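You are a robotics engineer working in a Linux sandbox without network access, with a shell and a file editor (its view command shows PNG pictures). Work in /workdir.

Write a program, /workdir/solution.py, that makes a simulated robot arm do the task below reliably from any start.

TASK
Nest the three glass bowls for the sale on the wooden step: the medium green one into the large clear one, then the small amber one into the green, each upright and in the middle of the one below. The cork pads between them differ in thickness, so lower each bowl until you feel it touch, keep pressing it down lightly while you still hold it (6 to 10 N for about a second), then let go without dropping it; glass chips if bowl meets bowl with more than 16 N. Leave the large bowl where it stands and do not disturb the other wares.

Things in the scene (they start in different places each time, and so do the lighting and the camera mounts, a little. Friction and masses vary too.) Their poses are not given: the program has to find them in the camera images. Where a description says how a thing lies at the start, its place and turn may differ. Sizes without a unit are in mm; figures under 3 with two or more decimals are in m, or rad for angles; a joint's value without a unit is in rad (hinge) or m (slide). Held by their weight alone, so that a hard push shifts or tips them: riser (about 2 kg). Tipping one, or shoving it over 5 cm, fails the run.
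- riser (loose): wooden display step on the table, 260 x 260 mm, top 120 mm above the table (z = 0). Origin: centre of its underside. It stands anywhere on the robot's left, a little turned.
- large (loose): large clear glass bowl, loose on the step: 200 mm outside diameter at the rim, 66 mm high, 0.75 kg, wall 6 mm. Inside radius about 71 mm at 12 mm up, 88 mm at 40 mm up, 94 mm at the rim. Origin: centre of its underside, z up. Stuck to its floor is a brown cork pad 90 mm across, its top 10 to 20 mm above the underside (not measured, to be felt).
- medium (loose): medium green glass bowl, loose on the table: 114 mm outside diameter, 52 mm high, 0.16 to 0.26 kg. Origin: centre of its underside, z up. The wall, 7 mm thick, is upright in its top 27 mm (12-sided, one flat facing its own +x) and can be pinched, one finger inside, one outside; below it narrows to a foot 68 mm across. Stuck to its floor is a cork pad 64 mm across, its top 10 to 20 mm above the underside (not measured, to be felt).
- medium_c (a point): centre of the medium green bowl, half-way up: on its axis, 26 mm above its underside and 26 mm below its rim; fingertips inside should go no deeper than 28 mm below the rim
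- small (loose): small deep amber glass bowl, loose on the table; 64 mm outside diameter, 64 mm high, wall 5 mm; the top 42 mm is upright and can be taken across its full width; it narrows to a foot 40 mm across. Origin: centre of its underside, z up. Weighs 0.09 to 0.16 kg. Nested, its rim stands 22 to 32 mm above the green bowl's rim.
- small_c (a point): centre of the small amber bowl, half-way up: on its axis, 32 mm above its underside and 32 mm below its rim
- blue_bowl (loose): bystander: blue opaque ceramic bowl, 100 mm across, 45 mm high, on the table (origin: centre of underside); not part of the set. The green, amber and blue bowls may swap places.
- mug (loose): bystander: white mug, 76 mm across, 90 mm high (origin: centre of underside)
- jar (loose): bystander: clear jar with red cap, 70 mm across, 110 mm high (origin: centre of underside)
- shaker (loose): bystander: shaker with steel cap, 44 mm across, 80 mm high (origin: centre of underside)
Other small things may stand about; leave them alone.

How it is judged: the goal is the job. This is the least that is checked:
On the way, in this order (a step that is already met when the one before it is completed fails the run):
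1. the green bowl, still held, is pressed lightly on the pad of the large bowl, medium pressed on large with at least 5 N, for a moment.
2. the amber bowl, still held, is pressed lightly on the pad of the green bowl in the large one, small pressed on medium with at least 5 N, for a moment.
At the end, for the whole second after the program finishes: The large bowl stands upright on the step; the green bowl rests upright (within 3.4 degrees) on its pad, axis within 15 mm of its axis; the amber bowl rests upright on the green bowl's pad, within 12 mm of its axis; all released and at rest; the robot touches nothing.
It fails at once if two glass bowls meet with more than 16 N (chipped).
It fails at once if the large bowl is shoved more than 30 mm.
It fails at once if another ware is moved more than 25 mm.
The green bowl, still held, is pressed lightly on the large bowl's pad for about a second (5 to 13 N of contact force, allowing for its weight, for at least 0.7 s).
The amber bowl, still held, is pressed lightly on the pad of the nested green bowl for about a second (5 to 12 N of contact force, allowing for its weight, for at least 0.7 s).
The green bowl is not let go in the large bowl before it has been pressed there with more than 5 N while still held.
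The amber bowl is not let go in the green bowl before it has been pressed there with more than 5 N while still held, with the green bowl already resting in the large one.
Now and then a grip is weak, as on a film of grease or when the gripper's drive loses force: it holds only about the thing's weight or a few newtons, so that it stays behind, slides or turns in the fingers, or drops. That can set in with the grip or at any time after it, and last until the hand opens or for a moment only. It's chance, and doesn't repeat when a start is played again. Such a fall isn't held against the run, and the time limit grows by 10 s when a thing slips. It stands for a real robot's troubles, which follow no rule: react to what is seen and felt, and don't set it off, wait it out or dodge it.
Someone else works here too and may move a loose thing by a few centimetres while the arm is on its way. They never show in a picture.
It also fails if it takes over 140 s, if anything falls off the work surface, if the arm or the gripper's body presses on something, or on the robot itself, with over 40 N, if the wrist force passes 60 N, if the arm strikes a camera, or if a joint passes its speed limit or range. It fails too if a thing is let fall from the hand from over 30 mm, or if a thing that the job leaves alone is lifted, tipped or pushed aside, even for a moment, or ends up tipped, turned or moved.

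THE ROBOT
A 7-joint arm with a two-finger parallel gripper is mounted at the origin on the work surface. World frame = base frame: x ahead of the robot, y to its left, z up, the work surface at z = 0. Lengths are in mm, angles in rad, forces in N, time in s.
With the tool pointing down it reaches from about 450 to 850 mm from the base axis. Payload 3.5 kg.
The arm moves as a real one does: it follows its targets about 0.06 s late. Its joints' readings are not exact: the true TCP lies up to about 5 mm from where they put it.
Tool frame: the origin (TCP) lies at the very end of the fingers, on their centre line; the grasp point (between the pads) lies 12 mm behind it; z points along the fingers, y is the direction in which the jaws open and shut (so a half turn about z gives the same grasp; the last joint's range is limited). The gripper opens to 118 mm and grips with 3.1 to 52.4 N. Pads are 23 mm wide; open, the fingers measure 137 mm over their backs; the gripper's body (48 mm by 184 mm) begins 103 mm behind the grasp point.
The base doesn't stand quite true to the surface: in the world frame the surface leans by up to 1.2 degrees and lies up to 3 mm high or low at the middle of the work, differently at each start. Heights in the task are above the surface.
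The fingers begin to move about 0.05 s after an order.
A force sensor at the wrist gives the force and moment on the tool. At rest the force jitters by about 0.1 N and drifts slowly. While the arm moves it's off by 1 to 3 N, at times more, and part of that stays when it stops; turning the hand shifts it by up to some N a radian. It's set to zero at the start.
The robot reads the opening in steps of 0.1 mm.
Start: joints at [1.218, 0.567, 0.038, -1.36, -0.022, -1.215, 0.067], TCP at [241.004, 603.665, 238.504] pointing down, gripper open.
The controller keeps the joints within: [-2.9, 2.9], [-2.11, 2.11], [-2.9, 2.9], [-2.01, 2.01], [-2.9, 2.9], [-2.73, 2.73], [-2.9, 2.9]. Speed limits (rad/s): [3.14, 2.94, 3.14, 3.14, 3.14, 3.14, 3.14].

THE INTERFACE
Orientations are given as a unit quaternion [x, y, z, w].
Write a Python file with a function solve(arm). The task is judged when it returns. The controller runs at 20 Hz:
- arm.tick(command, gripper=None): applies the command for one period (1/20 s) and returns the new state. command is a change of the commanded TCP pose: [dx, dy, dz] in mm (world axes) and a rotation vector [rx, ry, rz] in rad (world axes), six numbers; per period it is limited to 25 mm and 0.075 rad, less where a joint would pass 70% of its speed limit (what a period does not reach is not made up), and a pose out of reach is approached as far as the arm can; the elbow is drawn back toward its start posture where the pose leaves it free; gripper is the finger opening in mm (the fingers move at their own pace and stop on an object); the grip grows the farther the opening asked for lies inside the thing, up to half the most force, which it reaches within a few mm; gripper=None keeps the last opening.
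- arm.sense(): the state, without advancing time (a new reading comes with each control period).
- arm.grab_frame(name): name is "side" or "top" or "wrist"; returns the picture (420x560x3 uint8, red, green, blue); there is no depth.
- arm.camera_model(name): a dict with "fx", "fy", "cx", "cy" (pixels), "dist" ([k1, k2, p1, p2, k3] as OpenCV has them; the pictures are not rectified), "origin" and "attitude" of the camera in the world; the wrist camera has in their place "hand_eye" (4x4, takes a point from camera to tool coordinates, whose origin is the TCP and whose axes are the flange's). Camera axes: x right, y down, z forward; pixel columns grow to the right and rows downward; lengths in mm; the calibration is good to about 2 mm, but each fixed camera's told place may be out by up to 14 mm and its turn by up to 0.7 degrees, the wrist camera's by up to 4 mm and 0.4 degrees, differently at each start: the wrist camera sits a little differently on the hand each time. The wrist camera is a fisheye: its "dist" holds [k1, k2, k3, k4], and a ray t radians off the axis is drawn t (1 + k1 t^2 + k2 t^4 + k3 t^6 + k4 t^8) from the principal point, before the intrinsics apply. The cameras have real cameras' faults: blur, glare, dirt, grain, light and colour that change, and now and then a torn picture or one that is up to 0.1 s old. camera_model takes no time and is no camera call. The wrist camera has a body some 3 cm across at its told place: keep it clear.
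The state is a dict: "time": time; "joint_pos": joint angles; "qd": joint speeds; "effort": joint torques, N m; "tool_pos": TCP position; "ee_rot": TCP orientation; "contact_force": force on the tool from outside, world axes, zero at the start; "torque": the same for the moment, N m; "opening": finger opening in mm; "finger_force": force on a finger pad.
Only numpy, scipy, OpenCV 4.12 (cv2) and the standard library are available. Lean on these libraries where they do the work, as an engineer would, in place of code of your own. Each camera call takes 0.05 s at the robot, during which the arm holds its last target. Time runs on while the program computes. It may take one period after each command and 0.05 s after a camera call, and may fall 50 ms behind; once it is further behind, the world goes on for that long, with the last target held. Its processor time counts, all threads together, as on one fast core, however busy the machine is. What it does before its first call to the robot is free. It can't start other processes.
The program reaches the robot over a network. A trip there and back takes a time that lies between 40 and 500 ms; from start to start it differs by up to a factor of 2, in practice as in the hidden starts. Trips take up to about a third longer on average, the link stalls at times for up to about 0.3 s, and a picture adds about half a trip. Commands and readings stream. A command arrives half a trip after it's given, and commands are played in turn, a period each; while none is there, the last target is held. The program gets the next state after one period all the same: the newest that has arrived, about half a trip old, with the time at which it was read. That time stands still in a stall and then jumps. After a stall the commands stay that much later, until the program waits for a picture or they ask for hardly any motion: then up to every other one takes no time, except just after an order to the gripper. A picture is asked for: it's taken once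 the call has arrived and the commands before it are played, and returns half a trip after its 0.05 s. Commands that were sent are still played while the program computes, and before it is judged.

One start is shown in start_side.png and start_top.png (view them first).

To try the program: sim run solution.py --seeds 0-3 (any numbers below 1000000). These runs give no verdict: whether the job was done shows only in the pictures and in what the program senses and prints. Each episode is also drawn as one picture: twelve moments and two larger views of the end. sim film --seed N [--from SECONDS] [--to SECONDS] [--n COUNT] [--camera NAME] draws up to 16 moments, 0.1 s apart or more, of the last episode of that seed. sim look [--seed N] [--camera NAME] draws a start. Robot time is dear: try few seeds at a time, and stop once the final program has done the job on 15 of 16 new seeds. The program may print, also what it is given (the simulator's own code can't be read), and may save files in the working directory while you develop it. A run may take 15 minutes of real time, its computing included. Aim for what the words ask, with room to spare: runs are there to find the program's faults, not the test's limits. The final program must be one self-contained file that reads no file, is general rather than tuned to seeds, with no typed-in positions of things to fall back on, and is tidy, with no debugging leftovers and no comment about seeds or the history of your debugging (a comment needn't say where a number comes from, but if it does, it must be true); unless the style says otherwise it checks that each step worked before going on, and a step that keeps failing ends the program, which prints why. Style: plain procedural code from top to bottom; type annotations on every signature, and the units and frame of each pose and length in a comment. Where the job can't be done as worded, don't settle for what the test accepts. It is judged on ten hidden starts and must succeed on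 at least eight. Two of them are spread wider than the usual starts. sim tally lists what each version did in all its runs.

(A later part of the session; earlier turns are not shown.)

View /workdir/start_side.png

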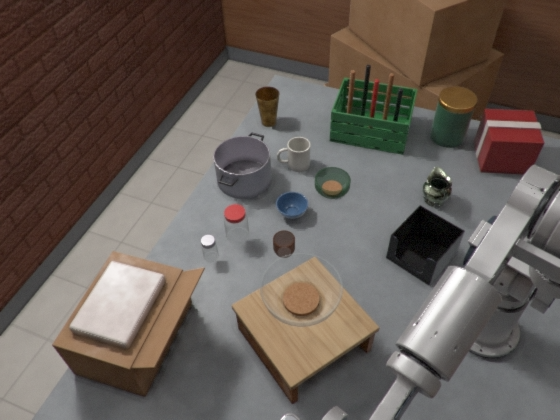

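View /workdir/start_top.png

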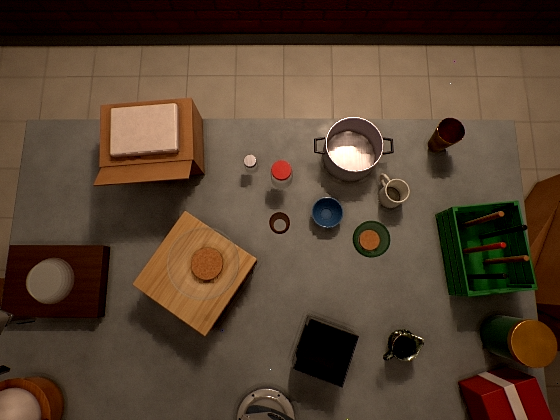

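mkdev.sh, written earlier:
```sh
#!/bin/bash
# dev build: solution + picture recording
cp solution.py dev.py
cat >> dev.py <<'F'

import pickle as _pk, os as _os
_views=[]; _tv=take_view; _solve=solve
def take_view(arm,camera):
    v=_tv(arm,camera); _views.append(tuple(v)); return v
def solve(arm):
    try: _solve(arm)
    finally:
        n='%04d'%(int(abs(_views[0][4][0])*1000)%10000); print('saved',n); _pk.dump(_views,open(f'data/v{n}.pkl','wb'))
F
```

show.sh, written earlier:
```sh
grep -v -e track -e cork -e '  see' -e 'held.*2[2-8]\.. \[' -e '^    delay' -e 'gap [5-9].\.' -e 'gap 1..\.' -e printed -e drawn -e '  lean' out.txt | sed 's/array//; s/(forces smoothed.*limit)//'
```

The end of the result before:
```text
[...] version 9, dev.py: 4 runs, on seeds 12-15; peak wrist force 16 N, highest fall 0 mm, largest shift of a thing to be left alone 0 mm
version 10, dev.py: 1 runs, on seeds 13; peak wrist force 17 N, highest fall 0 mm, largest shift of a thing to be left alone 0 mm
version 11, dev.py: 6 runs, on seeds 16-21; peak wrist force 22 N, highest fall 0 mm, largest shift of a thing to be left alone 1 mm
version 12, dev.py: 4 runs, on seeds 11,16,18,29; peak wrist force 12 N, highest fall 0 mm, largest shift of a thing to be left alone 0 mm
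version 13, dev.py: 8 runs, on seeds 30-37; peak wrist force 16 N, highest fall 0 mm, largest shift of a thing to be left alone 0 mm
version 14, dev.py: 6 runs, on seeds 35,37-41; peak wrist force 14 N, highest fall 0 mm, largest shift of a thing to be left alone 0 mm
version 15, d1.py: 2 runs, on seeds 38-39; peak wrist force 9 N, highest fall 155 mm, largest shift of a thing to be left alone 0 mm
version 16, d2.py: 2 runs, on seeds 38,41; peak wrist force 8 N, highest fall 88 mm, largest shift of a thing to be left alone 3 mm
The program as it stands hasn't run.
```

```bash
cd /workdir && mkdir -p scratch && cp solution.py scratch/with_prints.py && sed -i '/# DEV$/d' solution.py && python3 - <<'E'
import ast,re
src=open('solution.py').read(); t=ast.parse(src)
for f in ast.walk(t):
    if isinstance(f,ast.FunctionDef):
        if f.returns is None or any(a.annotation is None for a in f.args.args): print('unannot',f.name)
        st={n.id for n in ast.walk(f) if isinstance(n,ast.Name) and isinstance(n.ctx,ast.Store)}|{a.arg for a in f.args.args}
        ld={n.id for n in ast.walk(f) if isinstance(n,ast.Name) and isinstance(n.ctx,ast.Load)}
        if st-ld-{'_'}: print('unused',f.name,st-ld-{'_'})
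for n in t.body:
    names=[n.name] if hasattr(n,'name') else [x.id for x in getattr(n,'targets',[]) if isinstance(x,ast.Name)]
    for k in names:
        if len(re.findall(r'\b'+k+r'\b',src))<2: print('unused top',k)
print(max(map(len,src.splitlines())), len(src.splitlines()))
E
grep -n -i -e seed -e DEV -e debug solution.py; sim run solution.py --seeds 100-103 2>&1 | tee final_a.txt
```

```text
unused top solve
120 874
seed 100: ran (65.48 s, 1.19 s of it while the program computed)
  peaks (forces smoothed over 0.04 s; joint_speed as a share of its limit): {'wrist_N': 8.85, 'joint_speed': 0.26}
  printed:
    green bowl pressed on the pad with 10.3 N, its weight included
    green bowl stands 1.6 mm from the middle
    amber bowl pressed on the pad with 8.5 N, its weight included
    amber bowl stands 1.1 mm from the middle
    the bowls are nested
seed 101: ran (77.71 s, 0.99 s of it while the program computed)
  peaks (forces smoothed over 0.04 s; joint_speed as a share of its limit): {'wrist_N': 8.59, 'joint_speed': 0.28}
  printed:
    green bowl pressed on the pad with 9.0 N, its weight included
    green bowl stands 1.9 mm from the middle
    amber bowl pressed on the pad with 8.2 N, its weight included
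    amber bowl stands 1.0 mm from the middle
    the bowls are nested
seed 102: ran (77.65 s, 1.18 s of it while the program computed)
  peaks (forces smoothed over 0.04 s; joint_speed as a share of its limit): {'wrist_N': 8.86, 'joint_speed': 0.28}; upsets: ['medium was moved 26 mm at 13.6 s']
  printed:
    green bowl pressed on the pad with 9.3 N, its weight included
    green bowl stands 0.0 mm from the middle
    amber bowl pressed on the pad with 9.0 N, its weight included
    amber bowl stands 0.2 mm from the middle
    the bowls are nested
seed 103: ran (81.97 s, 1.23 s of it while the program computed)
  peaks (forces smoothed over 0.04 s; joint_speed as a share of its limit): {'wrist_N': 11.86, 'joint_speed': 0.27}; upsets: ['medium was moved 18 mm at 11.1 s']
  printed:
    green bowl pressed on the pad with 7.1 N, its weight included
    green bowl stands 1.1 mm from the middle
    amber bowl pressed on the pad with 8.3 N, its weight included
    amber bowl stands 3.1 mm from the middle
    the bowls are nested
seed 100 drawn, picture: /workdir/pics/film_50_100.png
seed 101 drawn, picture: /workdir/pics/film_50_101.png
seed 102 drawn, picture: /workdir/pics/film_50_102.png
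seed 103 drawn, picture: /workdir/pics/film_50_103.png
4 run
```

View /workdir/pics/film_50_103.png

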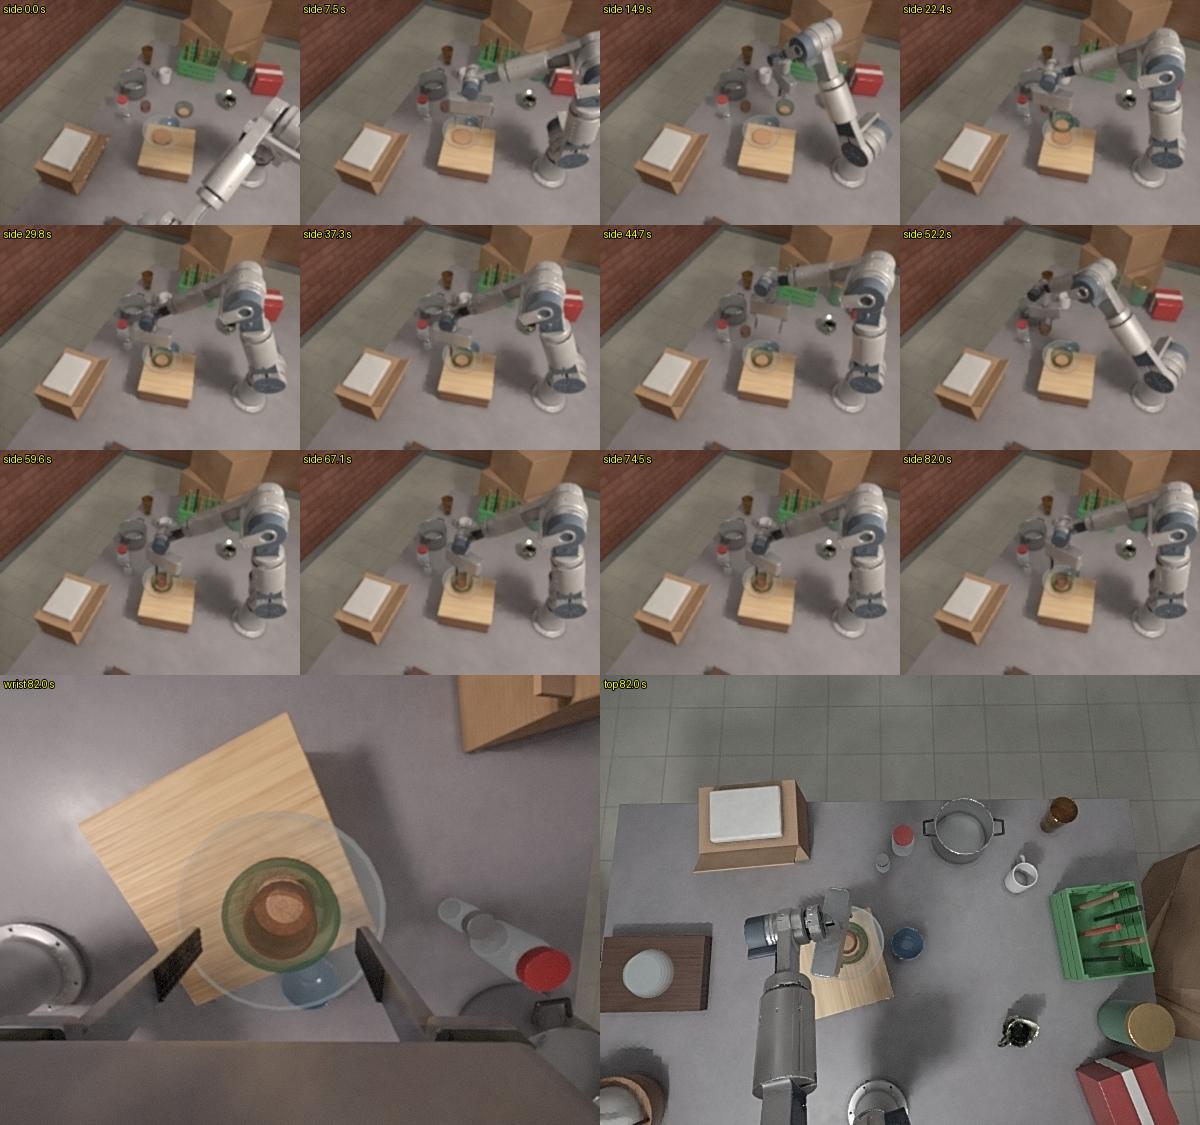

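```bash
cd /workdir && sim run solution.py --seeds 104-109 2>&1 | tee final_b.txt | grep -v -e drawn -e printed | sed 's/(forces smoothed.*limit)//'
```

```text
seed 104: ran (71.24 s, 0.99 s of it while the program computed)
  peaks : {'wrist_N': 9.2, 'joint_speed': 0.29}
    green bowl pressed on the pad with 9.3 N, its weight included
    green bowl stands 1.9 mm from the middle
    amber bowl pressed on the pad with 9.7 N, its weight included
    amber bowl stands 1.1 mm from the middle
    the bowls are nested
seed 105: ran (66.78 s, 1.16 s of it while the program computed)
  peaks : {'wrist_N': 8.76, 'joint_speed': 0.28}; upsets: ['medium was moved 29 mm at 10.7 s']
    green bowl pressed on the pad with 9.8 N, its weight included
    green bowl stands 0.5 mm from the middle
    amber bowl pressed on the pad with 8.0 N, its weight included
    amber bowl stands 1.9 mm from the middle
    the bowls are nested
seed 106: ran (59.0 s, 1.23 s of it while the program computed)
  peaks : {'wrist_N': 7.9, 'joint_speed': 0.27}
    green bowl pressed on the pad with 9.8 N, its weight included
    green bowl stands 0.1 mm from the middle
    amber bowl pressed on the pad with 8.1 N, its weight included
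    amber bowl stands 0.7 mm from the middle
    the bowls are nested
seed 107: ran (70.13 s, 1.46 s of it while the program computed)
  peaks : {'wrist_N': 9.41, 'joint_speed': 0.27}
    green bowl pressed on the pad with 10.2 N, its weight included
    green bowl stands 2.5 mm from the middle
    amber bowl pressed on the pad with 9.2 N, its weight included
    amber bowl stands 1.6 mm from the middle
    the bowls are nested
seed 108: ran (75.81 s, 1.23 s of it while the program computed)
  peaks : {'wrist_N': 8.5, 'joint_speed': 0.26}; upsets: ['medium was moved 27 mm at 12.2 s']
    green bowl pressed on the pad with 8.6 N, its weight included
    green bowl stands 0.8 mm from the middle
    amber bowl pressed on the pad with 8.3 N, its weight included
    amber bowl stands 0.1 mm from the middle
    the bowls are nested
seed 109: ran (78.11 s, 1.38 s of it while the program computed)
  peaks : {'wrist_N': 8.53, 'joint_speed': 0.29}
    green bowl pressed on the pad with 9.7 N, its weight included
    green bowl stands 2.0 mm from the middle
    amber bowl pressed on the pad with 7.3 N, its weight included
    amber bowl stands 1.9 mm from the middle
    the bowls are nested
6 run
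```

```bash
cd /workdir && sim run solution.py --seeds 110-115 2>&1 | tee final_c.txt | grep -v -e drawn -e printed | sed 's/(forces smoothed.*limit)//'; sim tally | tail -3
```

```text
seed 110: ran (66.58 s, 1.19 s of it while the program computed)
  peaks : {'wrist_N': 7.29, 'joint_speed': 0.27}
    green bowl pressed on the pad with 8.3 N, its weight included
    green bowl stands 0.5 mm from the middle
    amber bowl pressed on the pad with 7.7 N, its weight included
    amber bowl stands 1.2 mm from the middle
    the bowls are nested
seed 111: ran (104.47 s, 1.41 s of it while the program computed)
  peaks : {'wrist_N': 8.25, 'joint_speed': 0.26}
    green bowl pressed on the pad with 7.6 N, its weight included
    green bowl stands 1.1 mm from the middle
    amber bowl slipped or could not be seated
    amber bowl pressed on the pad with 8.4 N, its weight included
    amber bowl stands 1.1 mm from the middle
    the bowls are nested
seed 112: ran (79.37 s, 1.21 s of it while the program computed)
  peaks : {'wrist_N': 8.84, 'joint_speed': 0.3}
    green bowl pressed on the pad with 8.7 N, its weight included
    green bowl stands 2.0 mm from the middle
    amber bowl pressed on the pad with 9.2 N, its weight included
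    amber bowl stands 1.1 mm from the middle
    the bowls are nested
seed 113: ran (73.84 s, 1.05 s of it while the program computed)
  peaks : {'wrist_N': 10.92, 'joint_speed': 0.3}
    green bowl pressed on the pad with 8.1 N, its weight included
    green bowl stands 0.5 mm from the middle
    amber bowl pressed on the pad with 8.3 N, its weight included
    amber bowl stands 1.0 mm from the middle
    the bowls are nested
seed 114: ran (67.46 s, 1.18 s of it while the program computed)
  peaks : {'wrist_N': 7.79, 'joint_speed': 0.27}
    green bowl pressed on the pad with 7.8 N, its weight included
    green bowl stands 2.1 mm from the middle
    amber bowl pressed on the pad with 8.3 N, its weight included
    amber bowl stands 1.3 mm from the middle
    the bowls are nested
seed 115: ran (69.51 s, 1.02 s of it while the program computed)
  peaks : {'wrist_N': 8.03, 'joint_speed': 0.28}
    green bowl pressed on the pad with 8.4 N, its weight included
    green bowl stands 1.4 mm from the middle
    amber bowl pressed on the pad with 8.4 N, its weight included
    amber bowl stands 2.6 mm from the middle
    the bowls are nested
6 run
version 15, d1.py: 2 runs, on seeds 38-39; peak wrist force 9 N, highest fall 155 mm, largest shift of a thing to be left alone 0 mm
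version 16, d2.py: 2 runs, on seeds 38,41; peak wrist force 8 N, highest fall 88 mm, largest shift of a thing to be left alone 3 mm
version 17, solution.py as it stands: 16 runs, on seeds 100-115; peak wrist force 12 N, highest fall 0 mm, largest shift of a thing to be left alone 0 mm
```

```bash
cd /workdir && python3 - <<'E'
import cv2,glob,numpy as np
t=[]
for s in range(100,116):
    im=cv2.imread(sorted(glob.glob(f'pics/film_*_{s}.png'))[-1])[675:1075,60:540]
    im=cv2.resize(im,(360,300)); cv2.putText(im,str(s),(5,290),0,0.8,(0,255,255),2); t.append(im)
cv2.imwrite('pics/ends.png',np.vstack([np.hstack(t[i:i+4]) for i in range(0,16,4)]))
E
cp $(ls pics/film_*_111.png | tail -1) pics/retry.png; sim tally | tail -4 | head -1
```

View /workdir/pics/ends.png

View /workdir/pics/retry.png

```text
version 14, dev.py: 6 runs, on seeds 35,37-41; peak wrist force 14 N, highest fall 0 mm, largest shift of a thing to be left alone 0 mm
```

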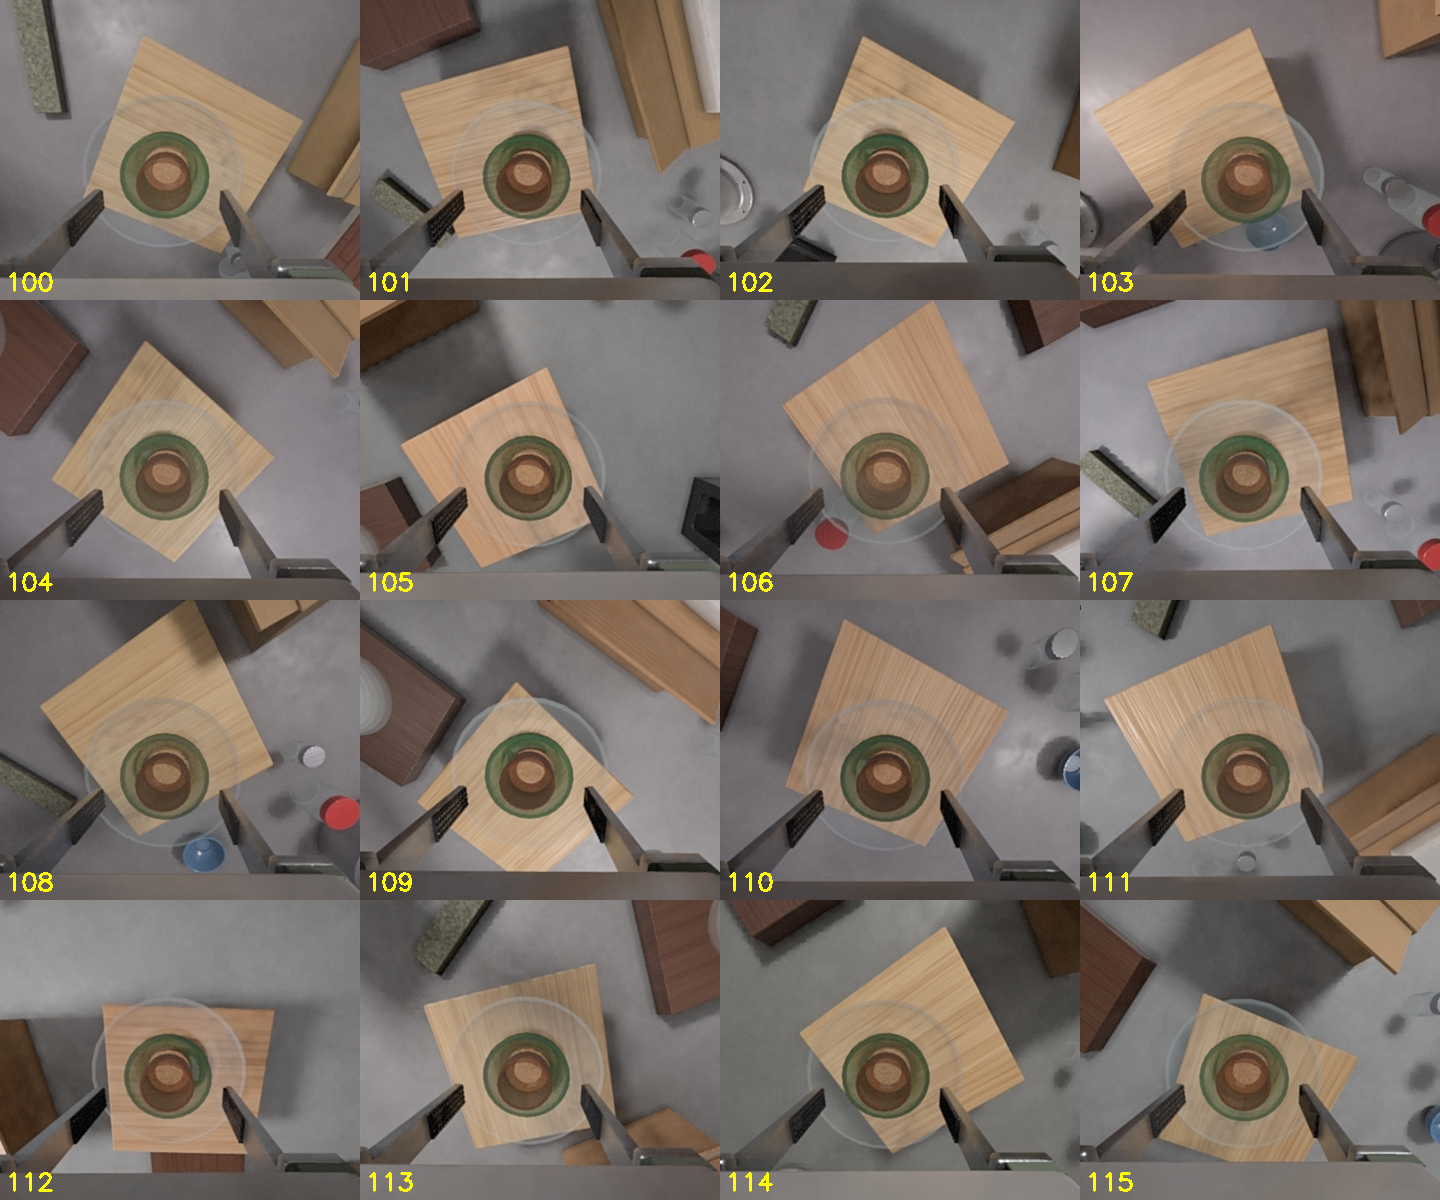

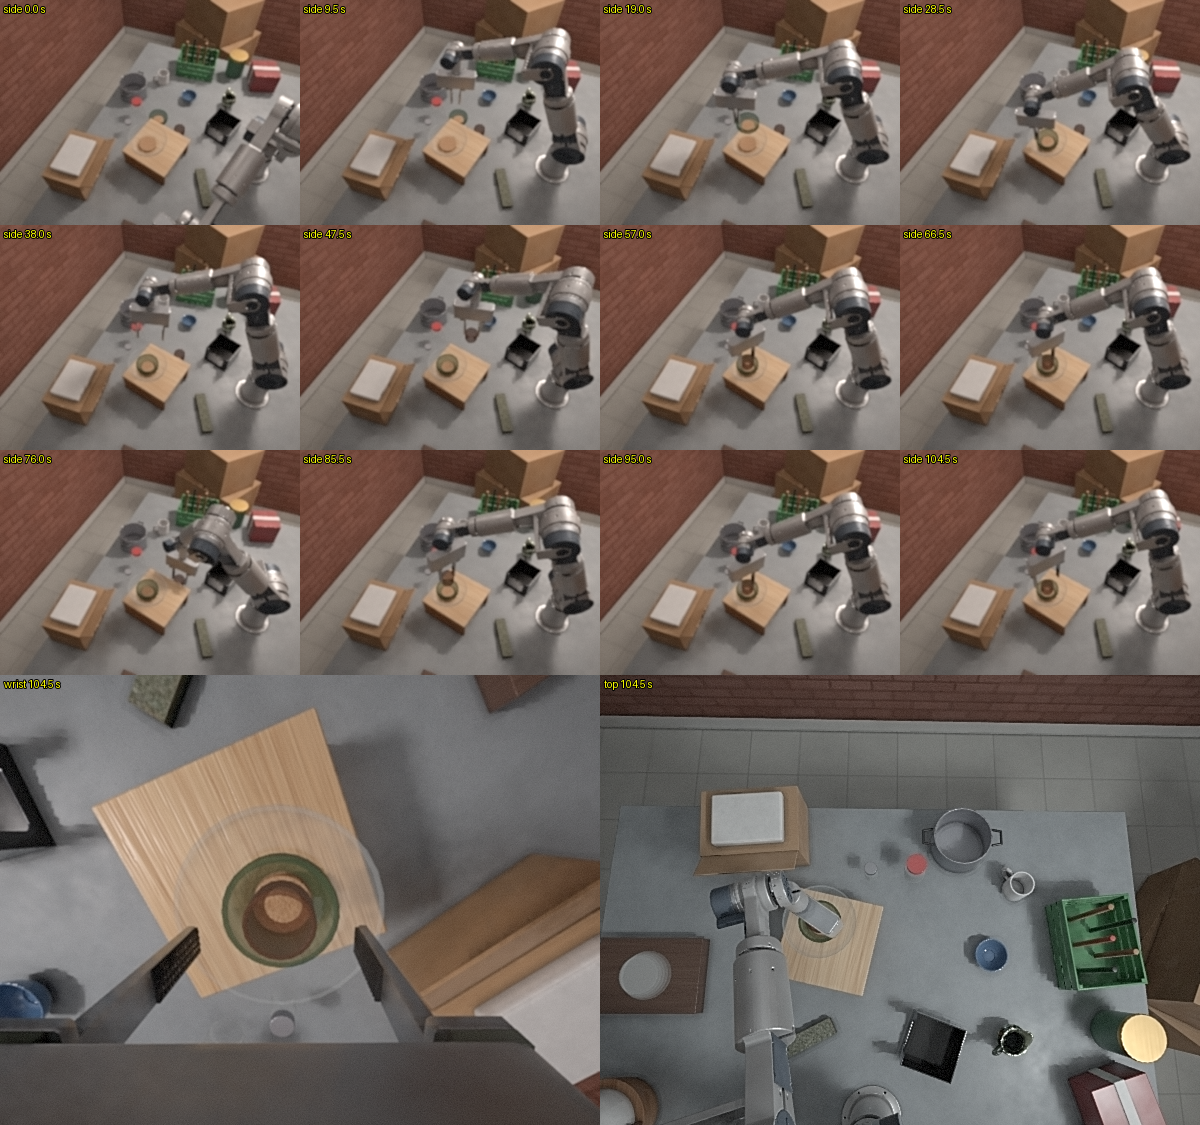

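```bash
cd /workdir && mv d1.py d2.py data dev.py exp.py mkdev.sh old1.py out.txt plot.py probe.py show.sh t?.py v0.py final_?.txt scratch/ && ls && sim tally | tail -1
```

```text
pics
scratch
solution.py
start_side.png
start_top.png
version 17, solution.py as it stands: 16 runs, on seeds 100-115; peak wrist force 12 N, highest fall 0 mm, largest shift of a thing to be left alone 0 mm
```

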